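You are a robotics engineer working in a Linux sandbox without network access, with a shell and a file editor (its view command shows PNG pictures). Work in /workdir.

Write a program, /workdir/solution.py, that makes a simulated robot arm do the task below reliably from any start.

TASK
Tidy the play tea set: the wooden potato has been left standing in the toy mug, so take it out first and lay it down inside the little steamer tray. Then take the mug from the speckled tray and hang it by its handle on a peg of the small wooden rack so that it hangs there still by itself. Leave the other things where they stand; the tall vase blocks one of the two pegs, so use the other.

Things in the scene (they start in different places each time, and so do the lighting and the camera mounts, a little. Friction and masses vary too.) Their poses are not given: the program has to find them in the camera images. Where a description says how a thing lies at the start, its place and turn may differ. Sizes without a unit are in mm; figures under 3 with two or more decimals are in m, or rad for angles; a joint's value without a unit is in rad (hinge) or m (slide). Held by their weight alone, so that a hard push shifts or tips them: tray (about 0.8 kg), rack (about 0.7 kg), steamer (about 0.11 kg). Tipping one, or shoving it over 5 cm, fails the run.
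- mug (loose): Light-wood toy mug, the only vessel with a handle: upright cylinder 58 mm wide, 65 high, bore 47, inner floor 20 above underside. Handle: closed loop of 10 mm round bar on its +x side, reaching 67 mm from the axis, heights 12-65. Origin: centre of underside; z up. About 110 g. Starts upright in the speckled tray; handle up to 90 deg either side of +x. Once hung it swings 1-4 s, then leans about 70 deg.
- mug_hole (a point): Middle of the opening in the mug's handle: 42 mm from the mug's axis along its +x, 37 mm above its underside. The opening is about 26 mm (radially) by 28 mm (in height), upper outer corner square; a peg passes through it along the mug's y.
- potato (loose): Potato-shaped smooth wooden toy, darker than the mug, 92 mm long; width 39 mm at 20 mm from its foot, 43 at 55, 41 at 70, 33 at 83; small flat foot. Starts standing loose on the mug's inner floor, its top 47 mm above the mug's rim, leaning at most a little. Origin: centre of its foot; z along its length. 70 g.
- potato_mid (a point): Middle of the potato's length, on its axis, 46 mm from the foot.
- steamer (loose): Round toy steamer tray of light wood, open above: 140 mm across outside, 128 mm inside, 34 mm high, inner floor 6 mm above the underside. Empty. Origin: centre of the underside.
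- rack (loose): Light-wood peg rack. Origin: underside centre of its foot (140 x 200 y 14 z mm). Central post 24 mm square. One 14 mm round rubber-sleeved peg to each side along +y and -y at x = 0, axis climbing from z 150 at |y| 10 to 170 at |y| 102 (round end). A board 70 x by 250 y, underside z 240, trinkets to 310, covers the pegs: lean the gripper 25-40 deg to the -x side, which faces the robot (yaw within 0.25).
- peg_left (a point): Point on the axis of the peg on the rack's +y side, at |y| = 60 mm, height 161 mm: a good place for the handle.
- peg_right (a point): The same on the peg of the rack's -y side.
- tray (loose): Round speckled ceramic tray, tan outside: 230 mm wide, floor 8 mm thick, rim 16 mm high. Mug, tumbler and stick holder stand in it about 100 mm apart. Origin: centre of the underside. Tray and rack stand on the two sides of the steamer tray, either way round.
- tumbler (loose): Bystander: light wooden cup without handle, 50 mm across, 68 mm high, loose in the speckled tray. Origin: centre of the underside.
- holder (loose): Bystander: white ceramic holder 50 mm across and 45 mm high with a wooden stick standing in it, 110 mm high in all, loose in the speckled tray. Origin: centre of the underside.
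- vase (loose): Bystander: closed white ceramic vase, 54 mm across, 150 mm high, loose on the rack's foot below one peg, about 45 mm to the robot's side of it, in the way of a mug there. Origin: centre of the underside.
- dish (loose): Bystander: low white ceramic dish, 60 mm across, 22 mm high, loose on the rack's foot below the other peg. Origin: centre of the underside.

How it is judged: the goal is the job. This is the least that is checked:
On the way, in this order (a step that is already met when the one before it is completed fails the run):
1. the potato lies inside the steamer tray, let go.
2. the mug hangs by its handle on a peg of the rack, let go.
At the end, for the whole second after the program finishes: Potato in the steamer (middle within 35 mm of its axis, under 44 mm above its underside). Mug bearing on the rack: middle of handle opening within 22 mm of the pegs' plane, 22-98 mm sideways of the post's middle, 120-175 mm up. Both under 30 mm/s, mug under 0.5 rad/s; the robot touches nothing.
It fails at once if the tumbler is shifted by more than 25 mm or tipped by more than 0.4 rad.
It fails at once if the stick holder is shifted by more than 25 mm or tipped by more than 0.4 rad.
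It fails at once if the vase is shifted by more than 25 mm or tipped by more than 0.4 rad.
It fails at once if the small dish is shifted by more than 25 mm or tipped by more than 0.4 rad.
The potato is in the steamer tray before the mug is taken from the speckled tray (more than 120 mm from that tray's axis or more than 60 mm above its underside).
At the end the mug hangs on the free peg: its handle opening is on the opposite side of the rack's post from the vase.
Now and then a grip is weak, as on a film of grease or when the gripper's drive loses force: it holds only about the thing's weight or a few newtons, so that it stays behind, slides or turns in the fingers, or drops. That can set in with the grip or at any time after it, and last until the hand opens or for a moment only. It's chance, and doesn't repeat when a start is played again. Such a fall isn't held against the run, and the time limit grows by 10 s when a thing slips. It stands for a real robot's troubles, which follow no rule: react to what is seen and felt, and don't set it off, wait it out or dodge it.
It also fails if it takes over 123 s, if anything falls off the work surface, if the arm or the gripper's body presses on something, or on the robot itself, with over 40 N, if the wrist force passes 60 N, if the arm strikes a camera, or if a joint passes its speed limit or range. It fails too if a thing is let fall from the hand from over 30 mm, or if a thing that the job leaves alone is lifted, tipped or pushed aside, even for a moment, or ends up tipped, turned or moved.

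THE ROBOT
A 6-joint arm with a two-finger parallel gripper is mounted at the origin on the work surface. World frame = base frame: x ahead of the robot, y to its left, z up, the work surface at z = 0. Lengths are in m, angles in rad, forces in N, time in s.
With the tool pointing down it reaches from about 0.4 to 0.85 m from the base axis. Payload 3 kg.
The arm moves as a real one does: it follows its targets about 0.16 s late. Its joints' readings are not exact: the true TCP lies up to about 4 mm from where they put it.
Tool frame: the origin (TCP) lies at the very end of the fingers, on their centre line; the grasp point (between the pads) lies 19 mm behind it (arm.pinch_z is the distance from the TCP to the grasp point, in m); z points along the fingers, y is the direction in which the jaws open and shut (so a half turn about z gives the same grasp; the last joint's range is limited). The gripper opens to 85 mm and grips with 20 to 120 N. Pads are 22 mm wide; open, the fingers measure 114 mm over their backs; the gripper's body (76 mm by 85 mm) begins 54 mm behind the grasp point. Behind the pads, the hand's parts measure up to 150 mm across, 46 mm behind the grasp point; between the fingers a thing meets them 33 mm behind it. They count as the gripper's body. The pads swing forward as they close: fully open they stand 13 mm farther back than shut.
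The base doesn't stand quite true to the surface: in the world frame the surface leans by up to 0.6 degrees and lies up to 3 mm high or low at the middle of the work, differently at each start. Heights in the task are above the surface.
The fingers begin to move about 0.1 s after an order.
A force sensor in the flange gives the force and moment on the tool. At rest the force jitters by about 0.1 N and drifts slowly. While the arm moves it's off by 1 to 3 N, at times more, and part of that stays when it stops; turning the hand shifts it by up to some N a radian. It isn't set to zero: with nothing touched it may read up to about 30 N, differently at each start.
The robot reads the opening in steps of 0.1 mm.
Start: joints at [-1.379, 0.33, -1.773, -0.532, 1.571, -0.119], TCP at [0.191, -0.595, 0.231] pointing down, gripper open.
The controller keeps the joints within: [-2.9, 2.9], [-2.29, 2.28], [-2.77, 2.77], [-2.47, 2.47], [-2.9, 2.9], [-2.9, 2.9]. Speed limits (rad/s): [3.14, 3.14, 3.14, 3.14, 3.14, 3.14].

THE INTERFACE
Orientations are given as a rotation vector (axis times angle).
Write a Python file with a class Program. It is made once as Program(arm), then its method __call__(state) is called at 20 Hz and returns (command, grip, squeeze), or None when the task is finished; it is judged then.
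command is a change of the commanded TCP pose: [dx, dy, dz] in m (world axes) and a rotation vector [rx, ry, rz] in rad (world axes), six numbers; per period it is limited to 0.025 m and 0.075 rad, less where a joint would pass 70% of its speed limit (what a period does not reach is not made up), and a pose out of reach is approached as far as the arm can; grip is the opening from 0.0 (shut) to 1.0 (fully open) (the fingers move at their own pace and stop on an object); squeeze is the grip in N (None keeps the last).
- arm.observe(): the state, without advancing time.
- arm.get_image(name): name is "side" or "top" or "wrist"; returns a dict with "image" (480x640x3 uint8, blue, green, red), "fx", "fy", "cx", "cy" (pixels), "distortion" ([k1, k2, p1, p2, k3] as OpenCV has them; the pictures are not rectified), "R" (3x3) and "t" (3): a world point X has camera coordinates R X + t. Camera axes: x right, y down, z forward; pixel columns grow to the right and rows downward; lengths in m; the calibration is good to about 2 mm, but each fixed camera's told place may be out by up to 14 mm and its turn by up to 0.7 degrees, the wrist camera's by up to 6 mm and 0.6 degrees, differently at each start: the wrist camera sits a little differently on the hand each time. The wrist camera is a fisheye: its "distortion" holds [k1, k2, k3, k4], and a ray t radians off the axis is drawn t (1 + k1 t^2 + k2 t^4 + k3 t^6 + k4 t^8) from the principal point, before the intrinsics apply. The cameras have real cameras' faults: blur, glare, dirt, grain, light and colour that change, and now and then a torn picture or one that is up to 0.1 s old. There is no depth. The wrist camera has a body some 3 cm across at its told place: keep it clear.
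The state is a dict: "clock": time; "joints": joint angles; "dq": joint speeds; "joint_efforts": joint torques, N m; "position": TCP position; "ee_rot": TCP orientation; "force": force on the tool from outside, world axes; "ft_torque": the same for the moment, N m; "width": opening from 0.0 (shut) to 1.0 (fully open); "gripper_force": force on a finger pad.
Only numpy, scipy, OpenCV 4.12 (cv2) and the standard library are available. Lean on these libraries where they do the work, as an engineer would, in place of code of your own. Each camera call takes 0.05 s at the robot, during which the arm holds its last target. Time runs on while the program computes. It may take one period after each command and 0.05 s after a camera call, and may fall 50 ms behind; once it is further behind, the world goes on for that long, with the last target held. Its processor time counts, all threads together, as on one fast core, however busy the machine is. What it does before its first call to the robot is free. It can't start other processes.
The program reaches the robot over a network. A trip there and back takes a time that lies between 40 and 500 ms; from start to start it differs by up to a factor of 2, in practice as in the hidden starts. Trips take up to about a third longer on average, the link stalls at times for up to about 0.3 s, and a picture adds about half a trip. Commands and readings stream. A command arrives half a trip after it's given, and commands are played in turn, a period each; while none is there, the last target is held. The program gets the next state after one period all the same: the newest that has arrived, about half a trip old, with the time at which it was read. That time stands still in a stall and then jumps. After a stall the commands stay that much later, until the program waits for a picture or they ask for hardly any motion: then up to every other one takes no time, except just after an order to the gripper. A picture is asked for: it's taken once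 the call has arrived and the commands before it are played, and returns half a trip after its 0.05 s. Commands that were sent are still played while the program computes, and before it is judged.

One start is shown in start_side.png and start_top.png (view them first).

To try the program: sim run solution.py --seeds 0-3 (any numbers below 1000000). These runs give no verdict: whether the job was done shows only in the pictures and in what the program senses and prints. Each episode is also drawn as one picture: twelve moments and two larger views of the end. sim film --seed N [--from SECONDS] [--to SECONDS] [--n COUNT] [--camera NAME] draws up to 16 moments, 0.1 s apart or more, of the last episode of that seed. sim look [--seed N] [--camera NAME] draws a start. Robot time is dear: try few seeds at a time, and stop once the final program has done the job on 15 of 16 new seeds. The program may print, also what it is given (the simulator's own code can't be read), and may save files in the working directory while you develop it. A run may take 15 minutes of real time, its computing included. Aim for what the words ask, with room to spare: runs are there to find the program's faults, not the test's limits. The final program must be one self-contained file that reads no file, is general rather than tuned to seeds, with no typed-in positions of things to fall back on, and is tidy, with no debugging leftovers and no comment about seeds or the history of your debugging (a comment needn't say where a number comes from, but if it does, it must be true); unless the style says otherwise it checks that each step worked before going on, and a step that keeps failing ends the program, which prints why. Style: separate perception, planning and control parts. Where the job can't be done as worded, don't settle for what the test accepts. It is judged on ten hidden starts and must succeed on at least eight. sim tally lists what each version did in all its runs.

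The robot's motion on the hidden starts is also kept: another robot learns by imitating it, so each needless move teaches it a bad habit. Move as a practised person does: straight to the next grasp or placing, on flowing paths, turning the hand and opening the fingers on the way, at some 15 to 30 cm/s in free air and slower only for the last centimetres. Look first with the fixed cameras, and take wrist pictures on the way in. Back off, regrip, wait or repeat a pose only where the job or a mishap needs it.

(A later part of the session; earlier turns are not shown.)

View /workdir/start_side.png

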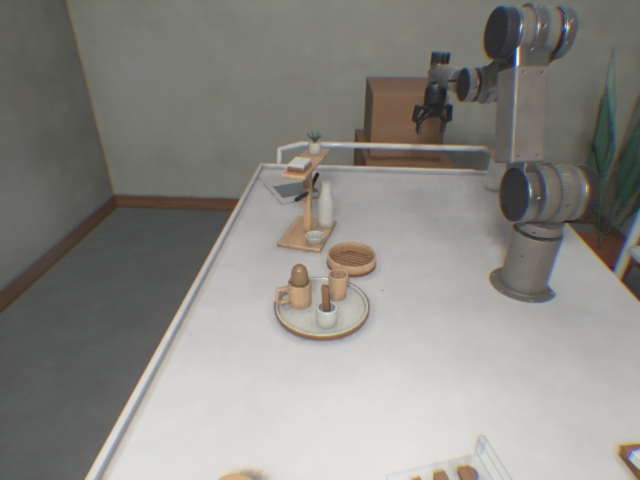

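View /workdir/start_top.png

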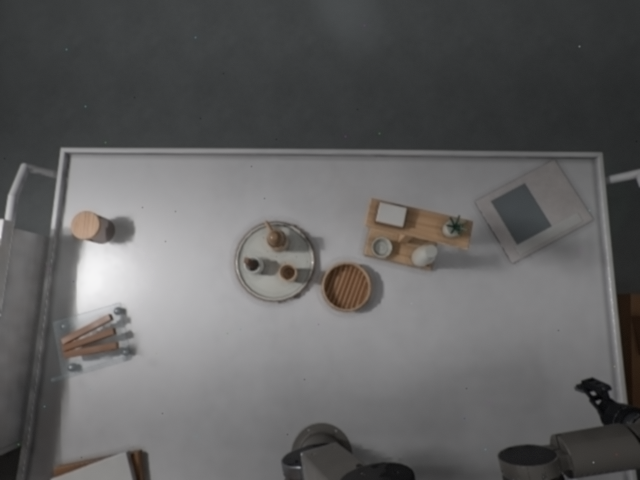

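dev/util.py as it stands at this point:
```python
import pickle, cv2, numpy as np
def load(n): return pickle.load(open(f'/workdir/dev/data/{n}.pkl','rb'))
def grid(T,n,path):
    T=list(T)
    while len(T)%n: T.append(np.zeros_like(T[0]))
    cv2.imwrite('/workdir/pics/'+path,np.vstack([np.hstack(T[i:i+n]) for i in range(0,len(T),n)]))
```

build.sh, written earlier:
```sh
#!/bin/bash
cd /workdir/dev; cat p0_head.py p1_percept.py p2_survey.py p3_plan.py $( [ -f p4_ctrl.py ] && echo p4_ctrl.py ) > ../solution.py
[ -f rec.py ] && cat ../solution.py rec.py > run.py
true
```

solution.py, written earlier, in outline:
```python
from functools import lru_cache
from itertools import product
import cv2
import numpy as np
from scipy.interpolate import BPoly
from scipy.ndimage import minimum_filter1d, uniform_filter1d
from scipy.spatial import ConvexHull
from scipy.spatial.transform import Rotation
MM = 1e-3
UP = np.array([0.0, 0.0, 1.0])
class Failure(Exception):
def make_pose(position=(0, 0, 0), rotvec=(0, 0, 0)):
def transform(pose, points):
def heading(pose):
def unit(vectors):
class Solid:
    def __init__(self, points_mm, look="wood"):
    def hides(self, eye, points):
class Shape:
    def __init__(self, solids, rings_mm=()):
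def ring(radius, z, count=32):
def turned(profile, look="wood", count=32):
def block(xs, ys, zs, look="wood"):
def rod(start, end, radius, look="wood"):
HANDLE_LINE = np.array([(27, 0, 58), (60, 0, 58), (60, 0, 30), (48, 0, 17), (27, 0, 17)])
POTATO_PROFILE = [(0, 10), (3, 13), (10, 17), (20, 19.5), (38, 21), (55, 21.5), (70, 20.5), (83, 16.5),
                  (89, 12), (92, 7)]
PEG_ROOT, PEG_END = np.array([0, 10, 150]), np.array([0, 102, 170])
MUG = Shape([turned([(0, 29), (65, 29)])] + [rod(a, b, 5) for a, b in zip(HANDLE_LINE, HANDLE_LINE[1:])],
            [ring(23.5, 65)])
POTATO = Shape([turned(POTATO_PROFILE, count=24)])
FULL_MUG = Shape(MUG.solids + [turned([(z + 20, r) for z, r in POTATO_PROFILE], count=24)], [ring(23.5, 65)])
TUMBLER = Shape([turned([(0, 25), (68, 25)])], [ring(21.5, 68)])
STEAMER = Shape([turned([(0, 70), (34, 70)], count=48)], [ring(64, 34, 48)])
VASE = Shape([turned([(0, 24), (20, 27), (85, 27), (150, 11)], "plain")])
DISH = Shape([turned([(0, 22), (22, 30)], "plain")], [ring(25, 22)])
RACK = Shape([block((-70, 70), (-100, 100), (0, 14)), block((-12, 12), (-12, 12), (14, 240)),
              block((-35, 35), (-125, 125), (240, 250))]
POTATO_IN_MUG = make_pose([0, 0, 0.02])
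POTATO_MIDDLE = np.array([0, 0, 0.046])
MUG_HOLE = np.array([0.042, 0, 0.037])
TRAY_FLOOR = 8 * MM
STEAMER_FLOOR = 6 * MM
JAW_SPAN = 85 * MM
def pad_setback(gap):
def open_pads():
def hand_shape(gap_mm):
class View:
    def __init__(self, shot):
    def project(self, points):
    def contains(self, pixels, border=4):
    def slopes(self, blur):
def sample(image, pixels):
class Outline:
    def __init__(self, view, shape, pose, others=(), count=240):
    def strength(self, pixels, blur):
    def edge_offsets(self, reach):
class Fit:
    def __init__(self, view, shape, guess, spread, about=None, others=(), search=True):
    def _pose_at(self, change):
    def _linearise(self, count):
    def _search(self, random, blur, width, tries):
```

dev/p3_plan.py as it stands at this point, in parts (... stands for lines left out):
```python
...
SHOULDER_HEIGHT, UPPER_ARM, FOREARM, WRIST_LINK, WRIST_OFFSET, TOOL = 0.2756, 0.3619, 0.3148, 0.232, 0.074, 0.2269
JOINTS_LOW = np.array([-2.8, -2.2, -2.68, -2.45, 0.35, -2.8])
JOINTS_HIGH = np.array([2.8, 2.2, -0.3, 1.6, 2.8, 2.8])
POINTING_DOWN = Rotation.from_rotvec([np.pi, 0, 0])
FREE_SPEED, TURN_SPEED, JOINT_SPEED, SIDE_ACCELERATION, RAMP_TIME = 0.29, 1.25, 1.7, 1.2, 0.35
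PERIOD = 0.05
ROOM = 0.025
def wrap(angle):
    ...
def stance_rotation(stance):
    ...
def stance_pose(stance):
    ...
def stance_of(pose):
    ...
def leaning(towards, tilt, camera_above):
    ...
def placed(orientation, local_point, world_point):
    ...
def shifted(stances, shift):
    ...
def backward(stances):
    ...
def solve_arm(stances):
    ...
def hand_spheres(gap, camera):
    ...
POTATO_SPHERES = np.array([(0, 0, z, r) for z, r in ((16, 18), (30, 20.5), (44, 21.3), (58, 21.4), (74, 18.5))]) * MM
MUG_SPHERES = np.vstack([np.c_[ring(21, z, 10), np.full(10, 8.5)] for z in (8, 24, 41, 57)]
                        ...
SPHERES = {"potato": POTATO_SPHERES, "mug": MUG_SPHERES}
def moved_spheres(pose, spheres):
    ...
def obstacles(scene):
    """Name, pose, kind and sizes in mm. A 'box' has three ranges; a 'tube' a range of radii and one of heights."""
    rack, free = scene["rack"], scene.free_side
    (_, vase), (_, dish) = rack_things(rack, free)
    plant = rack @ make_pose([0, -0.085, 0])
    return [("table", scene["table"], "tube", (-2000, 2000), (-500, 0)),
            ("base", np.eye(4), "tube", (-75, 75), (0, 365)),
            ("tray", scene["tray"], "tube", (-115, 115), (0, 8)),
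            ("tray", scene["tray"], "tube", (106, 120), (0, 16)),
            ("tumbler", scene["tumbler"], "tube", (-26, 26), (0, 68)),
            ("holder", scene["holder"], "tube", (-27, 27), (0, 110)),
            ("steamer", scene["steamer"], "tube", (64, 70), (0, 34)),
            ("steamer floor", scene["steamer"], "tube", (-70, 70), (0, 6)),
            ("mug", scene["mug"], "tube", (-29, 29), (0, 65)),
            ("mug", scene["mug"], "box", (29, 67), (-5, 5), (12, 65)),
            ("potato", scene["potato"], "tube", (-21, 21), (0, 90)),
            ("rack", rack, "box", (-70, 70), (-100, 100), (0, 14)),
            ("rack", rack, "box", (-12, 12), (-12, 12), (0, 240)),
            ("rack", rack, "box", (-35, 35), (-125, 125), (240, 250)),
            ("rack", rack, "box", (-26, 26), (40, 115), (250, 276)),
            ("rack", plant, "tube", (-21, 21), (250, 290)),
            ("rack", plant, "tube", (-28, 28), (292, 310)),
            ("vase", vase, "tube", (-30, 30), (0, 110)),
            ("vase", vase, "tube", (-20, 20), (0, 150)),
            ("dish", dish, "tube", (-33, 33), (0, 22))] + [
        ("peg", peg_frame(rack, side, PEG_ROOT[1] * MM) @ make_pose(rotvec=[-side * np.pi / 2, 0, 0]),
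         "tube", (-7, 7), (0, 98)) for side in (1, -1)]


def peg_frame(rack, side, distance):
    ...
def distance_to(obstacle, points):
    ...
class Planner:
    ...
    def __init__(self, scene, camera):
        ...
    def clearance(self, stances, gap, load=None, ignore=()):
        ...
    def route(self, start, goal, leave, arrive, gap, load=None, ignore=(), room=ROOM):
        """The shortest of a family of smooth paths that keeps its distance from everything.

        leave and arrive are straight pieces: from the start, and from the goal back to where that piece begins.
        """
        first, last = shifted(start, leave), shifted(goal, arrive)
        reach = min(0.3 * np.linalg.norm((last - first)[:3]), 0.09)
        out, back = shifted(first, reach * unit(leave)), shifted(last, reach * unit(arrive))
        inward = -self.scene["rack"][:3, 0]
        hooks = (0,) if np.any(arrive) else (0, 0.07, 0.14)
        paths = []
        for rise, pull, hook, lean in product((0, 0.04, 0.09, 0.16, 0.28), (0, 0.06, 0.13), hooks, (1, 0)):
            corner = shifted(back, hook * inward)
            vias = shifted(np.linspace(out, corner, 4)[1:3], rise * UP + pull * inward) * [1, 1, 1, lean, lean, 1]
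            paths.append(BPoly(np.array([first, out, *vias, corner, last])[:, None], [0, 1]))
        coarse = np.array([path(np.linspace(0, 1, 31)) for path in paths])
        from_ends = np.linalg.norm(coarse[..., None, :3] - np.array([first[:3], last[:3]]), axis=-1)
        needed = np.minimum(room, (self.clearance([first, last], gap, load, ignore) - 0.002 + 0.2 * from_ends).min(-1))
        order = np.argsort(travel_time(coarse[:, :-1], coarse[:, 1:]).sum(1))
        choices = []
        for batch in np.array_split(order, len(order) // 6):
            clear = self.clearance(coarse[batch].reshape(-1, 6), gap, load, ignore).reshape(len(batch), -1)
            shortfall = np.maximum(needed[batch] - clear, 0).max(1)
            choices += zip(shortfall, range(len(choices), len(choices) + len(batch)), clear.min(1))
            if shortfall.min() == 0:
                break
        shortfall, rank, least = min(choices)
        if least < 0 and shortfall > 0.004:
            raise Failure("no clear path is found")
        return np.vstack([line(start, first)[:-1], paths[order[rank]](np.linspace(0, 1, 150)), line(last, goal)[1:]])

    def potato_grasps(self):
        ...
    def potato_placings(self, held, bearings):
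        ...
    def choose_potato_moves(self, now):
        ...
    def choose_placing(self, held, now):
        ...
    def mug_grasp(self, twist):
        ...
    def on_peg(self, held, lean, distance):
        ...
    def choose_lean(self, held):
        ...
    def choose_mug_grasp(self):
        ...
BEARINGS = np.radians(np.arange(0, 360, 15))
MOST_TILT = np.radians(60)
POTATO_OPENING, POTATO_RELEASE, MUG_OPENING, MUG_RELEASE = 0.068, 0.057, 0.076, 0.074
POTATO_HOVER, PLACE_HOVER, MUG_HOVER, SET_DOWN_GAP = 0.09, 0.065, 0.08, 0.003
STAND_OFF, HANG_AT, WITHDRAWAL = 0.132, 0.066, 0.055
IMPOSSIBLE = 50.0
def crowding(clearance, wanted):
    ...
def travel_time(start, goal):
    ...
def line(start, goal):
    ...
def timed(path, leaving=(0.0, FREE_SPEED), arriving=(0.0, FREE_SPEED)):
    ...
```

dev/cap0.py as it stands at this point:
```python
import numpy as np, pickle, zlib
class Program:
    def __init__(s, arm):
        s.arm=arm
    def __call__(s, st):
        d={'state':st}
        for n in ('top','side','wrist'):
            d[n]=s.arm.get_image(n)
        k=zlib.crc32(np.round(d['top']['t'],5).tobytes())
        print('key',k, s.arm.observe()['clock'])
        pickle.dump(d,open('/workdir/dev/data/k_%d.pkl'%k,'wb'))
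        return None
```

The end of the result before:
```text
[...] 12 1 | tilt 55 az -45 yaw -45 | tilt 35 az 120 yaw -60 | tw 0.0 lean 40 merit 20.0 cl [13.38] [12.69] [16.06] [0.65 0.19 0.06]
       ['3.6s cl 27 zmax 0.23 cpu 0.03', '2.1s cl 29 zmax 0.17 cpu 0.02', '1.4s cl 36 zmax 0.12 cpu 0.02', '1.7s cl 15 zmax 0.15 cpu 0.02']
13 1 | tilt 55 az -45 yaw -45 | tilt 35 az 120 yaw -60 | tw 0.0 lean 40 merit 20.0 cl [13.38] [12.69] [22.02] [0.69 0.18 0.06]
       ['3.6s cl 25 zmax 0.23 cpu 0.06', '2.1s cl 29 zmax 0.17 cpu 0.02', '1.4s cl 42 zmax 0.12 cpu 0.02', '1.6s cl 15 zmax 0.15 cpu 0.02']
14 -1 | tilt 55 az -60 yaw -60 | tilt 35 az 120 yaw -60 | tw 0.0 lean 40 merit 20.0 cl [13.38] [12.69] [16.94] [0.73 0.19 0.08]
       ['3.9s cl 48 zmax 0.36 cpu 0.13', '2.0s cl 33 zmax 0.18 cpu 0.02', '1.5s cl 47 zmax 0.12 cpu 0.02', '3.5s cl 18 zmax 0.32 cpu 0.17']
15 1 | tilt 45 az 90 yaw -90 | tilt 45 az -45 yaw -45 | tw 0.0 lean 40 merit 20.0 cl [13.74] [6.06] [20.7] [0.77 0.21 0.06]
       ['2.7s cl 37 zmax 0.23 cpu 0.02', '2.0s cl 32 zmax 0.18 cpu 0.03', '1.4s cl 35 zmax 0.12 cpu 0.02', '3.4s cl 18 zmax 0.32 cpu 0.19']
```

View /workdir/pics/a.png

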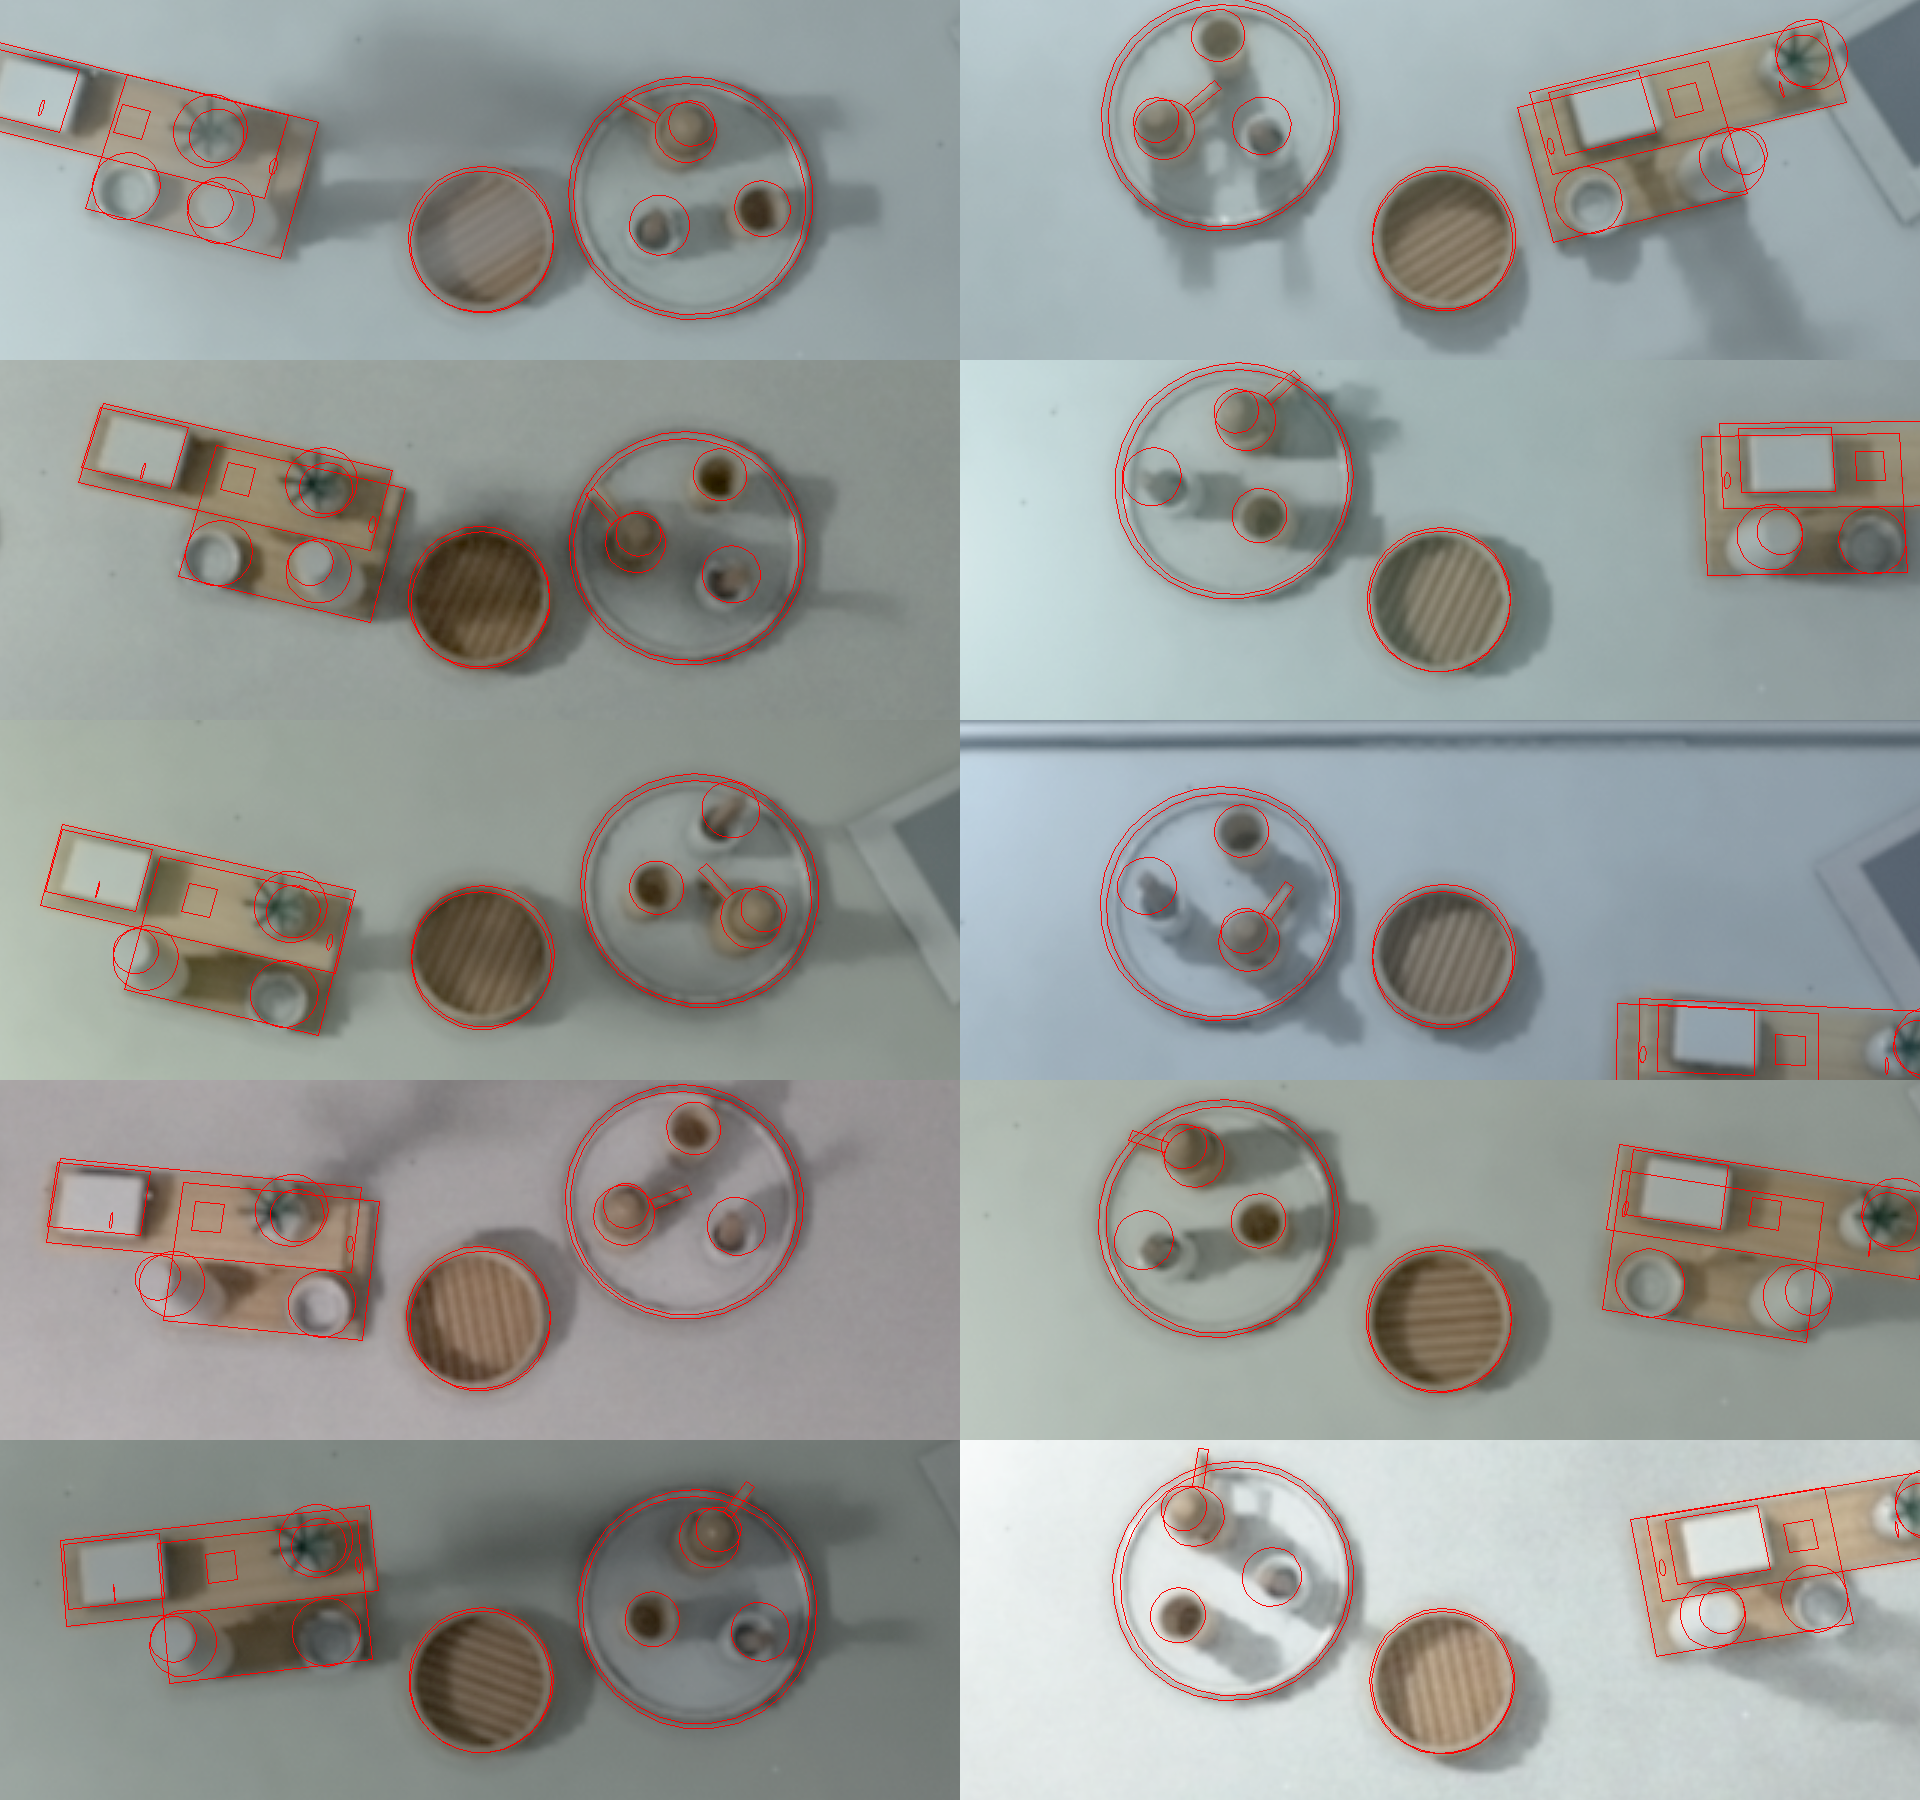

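```bash
cd /workdir/dev; python3 - <<'E'
s=open('p3_plan.py').read()
s=s.replace("(0, 0.06, 0.13), hooks","(0, 0.06, 0.13, 0.2), hooks")
s=s.replace('''            ("holder", scene["holder"], "tube", (-27, 27), (0, 110)),
''','''            ("holder", scene["holder"], "tube", (-27, 27), (0, 45)),
            ("holder", scene["holder"], "tube", (-18, 18), (0, 110)),
''')
open('p3_plan.py','w').write(s)
E
cat > p4_ctrl.py <<'E'
# ======================================================================================
# Control
# ======================================================================================

class Mishap(Exception):
    """Something went wrong that another try may mend."""


class Robot:
    """Streams stances and gripper orders. Methods that take time are generators of commands."""

    SETTLE_TICKS = 5

    def __init__(self, arm, state):
        self.arm, self.state = arm, state
        self.target = stance_of(self.hand)
        self.opening, self.squeeze = JAW_SPAN, 40.0
        self.camera = WristCamera(View(arm.get_image("wrist")), self.hand)

    @property
    def hand(self):
        return make_pose(self.state["position"], self.state["ee_rot"])

    @property
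    def gap(self):
        return self.state["width"] * JAW_SPAN

    def command(self, stance):
        turn = stance_rotation(stance) * stance_rotation(self.target).inv()
        change = np.r_[stance[:3] - self.target[:3], turn.as_rotvec()]
        self.target = stance
        return change, self.opening / JAW_SPAN, self.squeeze

    def hold(self, ticks):
        for _ in range(ticks):
            yield self.command(self.target)

    def follow(self, path, watch=None, **pace):
        for stance in timed(path, **pace):
            yield self.command(stance)

    def look(self):
        """A wrist view, taken once the arm has caught up with its target."""
        yield from self.hold(self.SETTLE_TICKS)
        view = View(self.arm.get_image("wrist"))
        self.state = self.arm.observe()
        return self.camera.correct(view, self.gap)

    def grip(self, squeeze):
        self.squeeze = squeeze
        yield from self.hold(2)
        self.opening = 0.0
        yield from self.hold(1)

    def await_grip(self, least, most):
        gaps = []
        for _ in range(50):
            yield from self.hold(1)
            gaps.append((self.state["clock"], self.gap))
            if self.gap < least:
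                break
            if self.gap < most and self.state["gripper_force"] > 0.5 * self.squeeze:
                return self.gap
        raise Mishap("the fingers closed on nothing")

    def release(self, opening):
        yield from self.hold(2)
        self.opening = opening
        yield from self.hold(4)


# ======================================================================================
# The task
# ======================================================================================

STILL = np.zeros(3)


class Task:
    def __init__(self, arm, state):
        top, side = View(arm.get_image("top")), View(arm.get_image("side"))
        self.robot = Robot(arm, state)
        self.scene = Scene(top, side)
        self.planner = Planner(self.scene, self.robot.camera.mount[:3, 3])

    def run(self):
        yield from self.move_potato()
        yield from self.hang_mug()

    def refit(self, view, name, shape, spread, others=()):
        fit = Fit(view, shape, self.scene[name], spread, others=others)
        print(name, np.round((fit.pose - self.scene[name])[:3, 3] * 1e3, 1), round(wrap(heading(fit.pose) - heading(self.scene[name])), 3), round(fit.quality, 2), round(fit.share, 2))
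        if fit.quality > 0.35 and fit.share > 0.2:
            self.scene.update(name, fit.pose)
        return fit

    def move_potato(self):
        robot, planner, scene = self.robot, self.planner, self.scene
        grasp, placing = planner.choose_potato_moves(robot.target)
        held = np.linalg.inv(stance_pose(grasp)) @ scene["potato"]
        robot.opening = POTATO_OPENING
        hover = shifted(grasp, POTATO_HOVER * backward(grasp))
        yield from robot.follow(planner.route(robot.target, hover, STILL, STILL, POTATO_OPENING, room=0.045))
        view = yield from robot.look()
        self.refit(view, "mug", FULL_MUG, flat_spread(0.012, 0.12, 0.003, 0.005))
        scene.poses["potato"] = scene["mug"] @ POTATO_IN_MUG
        self.refit(view, "potato", POTATO, flat_spread(0.001, 0, 0.0005, 0.02), [(MUG, scene["mug"])])
        grasp = shifted(grasp, scene["potato"][:3, 3] - (stance_pose(grasp) @ held)[:3, 3])
        yield from robot.follow(planner.route(robot.target, grasp, STILL, 0.03 * backward(grasp), POTATO_OPENING, ignore=("potato",), room=0.012), arriving=(0.015, 0.08))
        yield from robot.grip(40.0)
        placing = planner.choose_placing(held, placing)
        path = planner.route(grasp, shifted(placing, PLACE_HOVER * UP), 0.055 * UP, STILL, 0.043, ("potato", held))
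        gap = yield from robot.await_grip(0.03, 0.048)
        print("potato gap", gap)
        yield from robot.follow(path, leaving=(0.03, 0.12))
        view = yield from robot.look()
        fit = Fit(view, POTATO, view.hand @ held, [0.003, 0.0007, 0.003, 0.02, 0.15, 0.02], about=view.hand @ make_pose([0, 0, -0.01]))
        print("potato in hand", np.round(fit.change * fit.spread * 1e3, 1), round(fit.quality, 2), round(fit.share, 2))
        self.refit(view, "steamer", STEAMER, flat_spread(0.005, 0, 0.002, 0.005), [(POTATO, fit.pose)])
        placing = planner.choose_placing(held, placing)
        yield from robot.follow(planner.route(robot.target, placing, STILL, 0.03 * UP, 0.043, ("potato", held), room=0.008), arriving=(0.015, 0.06))
        scene.poses["potato"] = stance_pose(placing) @ held
        yield from robot.release(POTATO_RELEASE)

    def hang_mug(self):
        robot, planner, scene = self.robot, self.planner, self.scene
        twist = planner.choose_mug_grasp()
        hover = shifted(planner.mug_grasp(twist), MUG_HOVER * UP)
        path = timed(planner.route(robot.target, hover, 0.035 * UP, STILL, POTATO_RELEASE, ignore=("potato",)), leaving=(0.015, 0.12))
        for i, stance in enumerate(path):
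            if stance[2] > path[0, 2] + 0.04:
                robot.opening = MUG_OPENING
            yield robot.command(stance)
        view = yield from robot.look()
        self.robot.arm.get_image("top")
        self.refit(view, "mug", MUG, flat_spread(0.003, 0.08, 0.002, 0.005))
        grasp = planner.mug_grasp(twist)
        held = np.linalg.inv(stance_pose(grasp)) @ scene["mug"]
        yield from robot.follow(planner.route(robot.target, grasp, STILL, 0.04 * UP, MUG_OPENING, ignore=("mug",), room=0.01), arriving=(0.015, 0.08))
        yield from robot.grip(50.0)
        _, lean = planner.choose_lean(held)
        path = planner.route(grasp, planner.on_peg(held, lean, STAND_OFF), 0.02 * UP, STILL, 0.058, ("mug", held))
        gap = yield from robot.await_grip(0.05, 0.062)
        print("mug gap", gap, "lean", np.degrees(lean), "twist", twist, "side", scene.free_side)
        yield from robot.follow(path, leaving=(0.01, 0.12))
        for distance in (HANG_AT, None):
            view = yield from robot.look()
            fit = Fit(view, MUG, view.hand @ held, [0.003, 0.0007, 0.003, 0.01, 0.05, 0.04], about=view.hand @ make_pose([0, 0, -0.02]), others=[(Shape(RACK.solids[3:]), scene["rack"])])
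            print("mug in hand", np.round(fit.change * fit.spread * 1e3, 1), round(fit.quality, 2), round(fit.share, 2))
            held = np.linalg.inv(view.hand) @ fit.pose
            self.refit(view, "rack", RACK, flat_spread(0.005, 0.015, 0.003, 0.008), [(MUG, fit.pose), *rack_things(scene["rack"], scene.free_side)])
            print("hole rel peg", np.round(transform(np.linalg.inv(peg_frame(scene["rack"], scene.free_side, HANG_AT)) @ fit.pose, MUG_HOLE) * 1e3, 1))
            if distance:
                entry, end = planner.on_peg(held, lean, 0.118), planner.on_peg(held, lean, HANG_AT)
                yield from robot.follow(planner.route(robot.target, end, STILL, (entry - end)[:3], 0.058, ("mug", held), ("peg",), room=0.005), arriving=(0.06, 0.06))
        yield from robot.follow(line(robot.target, shifted(robot.target, -0.004 * UP)))
        yield from robot.release(MUG_RELEASE)
        yield from robot.follow(line(robot.target, shifted(robot.target, WITHDRAWAL * backward(robot.target))), leaving=(0.02, 0.12))
        for _ in range(6):
            yield from robot.look()


class Program:
    def __init__(self, arm):
        self.arm = arm
        self.task = self.steps = None

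    def __call__(self, state):
        try:
            if self.task is None:
                self.task = Task(self.arm, state)
                self.steps = self.task.run()
            self.task.robot.state = state
            return next(self.steps, None)
        except (Failure, Mishap) as reason:
            print(f"Stopped: {reason}.")
            return None
E
cat > rec.py <<'E'


import pickle as _pickle, zlib as _zlib, traceback as _tb, builtins as _bi
_Program = Program
class _Arm:
    def __init__(s, arm, rec): s.arm, s.rec, s.pinch_z = arm, rec, arm.pinch_z
    def observe(s): return s.arm.observe()
    def get_image(s, n):
        x = s.arm.get_image(n); s.rec['shots'].append((n, x, s.arm.observe(), len(s.rec['log']))); return x
_REC = dict(shots=[], log=[], fits=[])
_fit_init = Fit.__init__
def _rec_fit(self, view, shape, guess, spread, *a, **k):
    _fit_init(self, view, shape, guess, spread, *a, **k)
    names = {id(v): n for n, v in globals().items() if isinstance(v, Shape)}
    idx = [i for i, s in enumerate(_REC['shots']) if s[1]['image'] is view.image]
    _REC['fits'].append(dict(shot=idx[0], shape=names.get(id(shape)), guess=guess, spread=spread, about=self.about, pose=self.pose, quality=self.quality, share=self.share, camera=view.camera, hand=view.hand,
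        others=[(names.get(id(s)), p) for s, p in self.others]))
Fit.__init__ = _rec_fit
def print(*a):
    _bi.print('[%.1f]' % (_REC['log'][-1][0]['clock'] if _REC['log'] else 0), *a)
class Program:
    def __init__(s, arm):
        s.p = _Program(_Arm(arm, _REC))
    def __call__(s, st):
        try: r = s.p(st)
        except Exception: _bi.print(_tb.format_exc()); r = None
        if r is None:
            k = _zlib.crc32(np.round([x for x in _REC['shots'] if x[0] == 'top'][0][1]['t'], 5).tobytes()); _bi.print('key', k)
            if s.p.task: _REC['poses'] = s.p.task.scene.poses; _REC['free'] = s.p.task.scene.free_side
            _pickle.dump(_REC, open('/workdir/dev/data/k_%d.pkl' % k, 'wb'))
        else: _REC['log'].append((st, s.p.task.robot.target.copy(), r[1], r[2]))
        return r
E
cat > go.sh <<'E'
#!/bin/bash
cd /workdir; dev/build.sh; sim run ${PROG:-dev/run.py} --seeds "$@" | tee dev/last.log | grep -v '^    key'; cat dev/last.log >> dev/all.log
python3 - <<'P'
import re,os
for blk in re.split(r'(?m)^(?=seed \d+: )',open('/workdir/dev/last.log').read()):
    m=re.match(r'seed (\d+):.*?key (\d+)',blk,re.S)
    if m: os.rename(f'/workdir/dev/data/k_{m[2]}.pkl',f'/workdir/dev/data/run_{m[1]}.pkl')
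P
E
chmod +x go.sh
cat > show.py <<'E'
import sys; sys.path.insert(0,'/workdir')
from util import *
import solution as S
from solution import *
np.set_printoptions(precision=2,suppress=True,linewidth=200)
def view_of(rec,i):
    n,x,st,_=rec['shots'][i]; v=View(x)
    if n=='wrist':
        f=[f for f in rec['fits'] if f['hand'] is not None]
        w0=[s for s in rec['shots'] if s[0]=='wrist'][0]; s0=rec['log'][0][0]
        if 'cam' not in rec: rec['cam']=WristCamera(View(w0[1]),make_pose(s0['position'],s0['ee_rot']))
        rec['cam'].correct(v,st['width']*JAW_SPAN)
    return v
def others(f): return [(getattr(S,n),p) for n,p in f['others'] if n]
def draw(v,items,z=1):
    im=np.uint8(255*(v.image/255.)**0.7); im=cv2.resize(im,None,fx=z,fy=z,interpolation=cv2.INTER_CUBIC)
    for k,(sh,p,ot) in enumerate(items):
        for q in Outline(v,sh,p,ot,400).pixels: cv2.circle(im,np.int32(np.round((q+.5)*z-.5)),1 if z>1.2 else 0,[(0,0,255),(0,255,0),(255,0,0)][k%3],-1)
    return im
def sheet(seed,idx=None,z=1,n=3,out='a.png'):
    rec=load(f'run_{seed}'); T=[]
    for i in (idx or range(3,len(rec['shots']))):
        v=view_of(rec,i); im=draw(v,[(getattr(S,f['shape']),f['pose'],others(f)) for f in rec['fits'] if f['shot']==i and f['shape']][-4:],z)
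        cv2.putText(im,f"{seed}#{i} t={rec['shots'][i][2]['clock']:.1f}",(5,20),0,.6,(0,255,255),2); T.append(im)
    if out: grid(T,n,out)
    return T
if __name__=='__main__':
    idx=[int(a) for a in sys.argv[2:]]
    sheet(sys.argv[1],idx,1.5 if 0<len(idx)<=6 else 1,2 if 0<len(idx)<=6 else 3)
E
time ./go.sh 1 --film; python3 show.py 1
```

View /workdir/pics/a.png

```text
seed 1: ran (28.45 s, 0.74 s of it while the program computed)
  peaks (forces smoothed over 0.04 s; joint_speed as a share of its limit): {'wrist_N': 10.23, 'joint_speed': 0.55}
  printed:
    [5.3] mug [ 15.9 -19.   -2.9] -0.021 0.58 0.59
    [5.3] potato [ 0.6  0.5 -0.1] 0.0 0.43 0.58
    [7.3] potato gap 0.04138524590163934
    [9.8] potato in hand [  0.8  -0.4   0.8  -2.5 -47.4  -0.9] 0.61 0.42
    [9.8] steamer [-2.8 -3.4  0.1] -0.0 0.54 1.0
    [13.6] mug [-0.8 -0.6 -1.1] 0.006 0.56 0.81
    [15.9] mug gap 0.05737500000000001 lean 40.0 twist 0.0 side 1
    [19.2] mug in hand [ -0.   -0.1  -0.9  -1.4 -14.   -5.2] 0.52 0.51
    [19.2] rack [-2.8 -6.2  0.1] 0.002 0.44 0.31
    [19.2] hole rel peg [ 1.6 72.5 -1.3]
    [21.4] mug in hand [ -0.1   0.3   0.7  -2.4 -36.1  -6.9] 0.47 0.46
    [21.4] rack [-4.5  0.8  3.2] 0.002 0.53 0.32
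    [21.4] hole rel peg [ 3.2 -3.2 -4. ]
seed 1 drawn, picture: /workdir/pics/film_20_1.png
1 run

real	0m57.735s
user	0m0.084s
sys	0m0.044s
```

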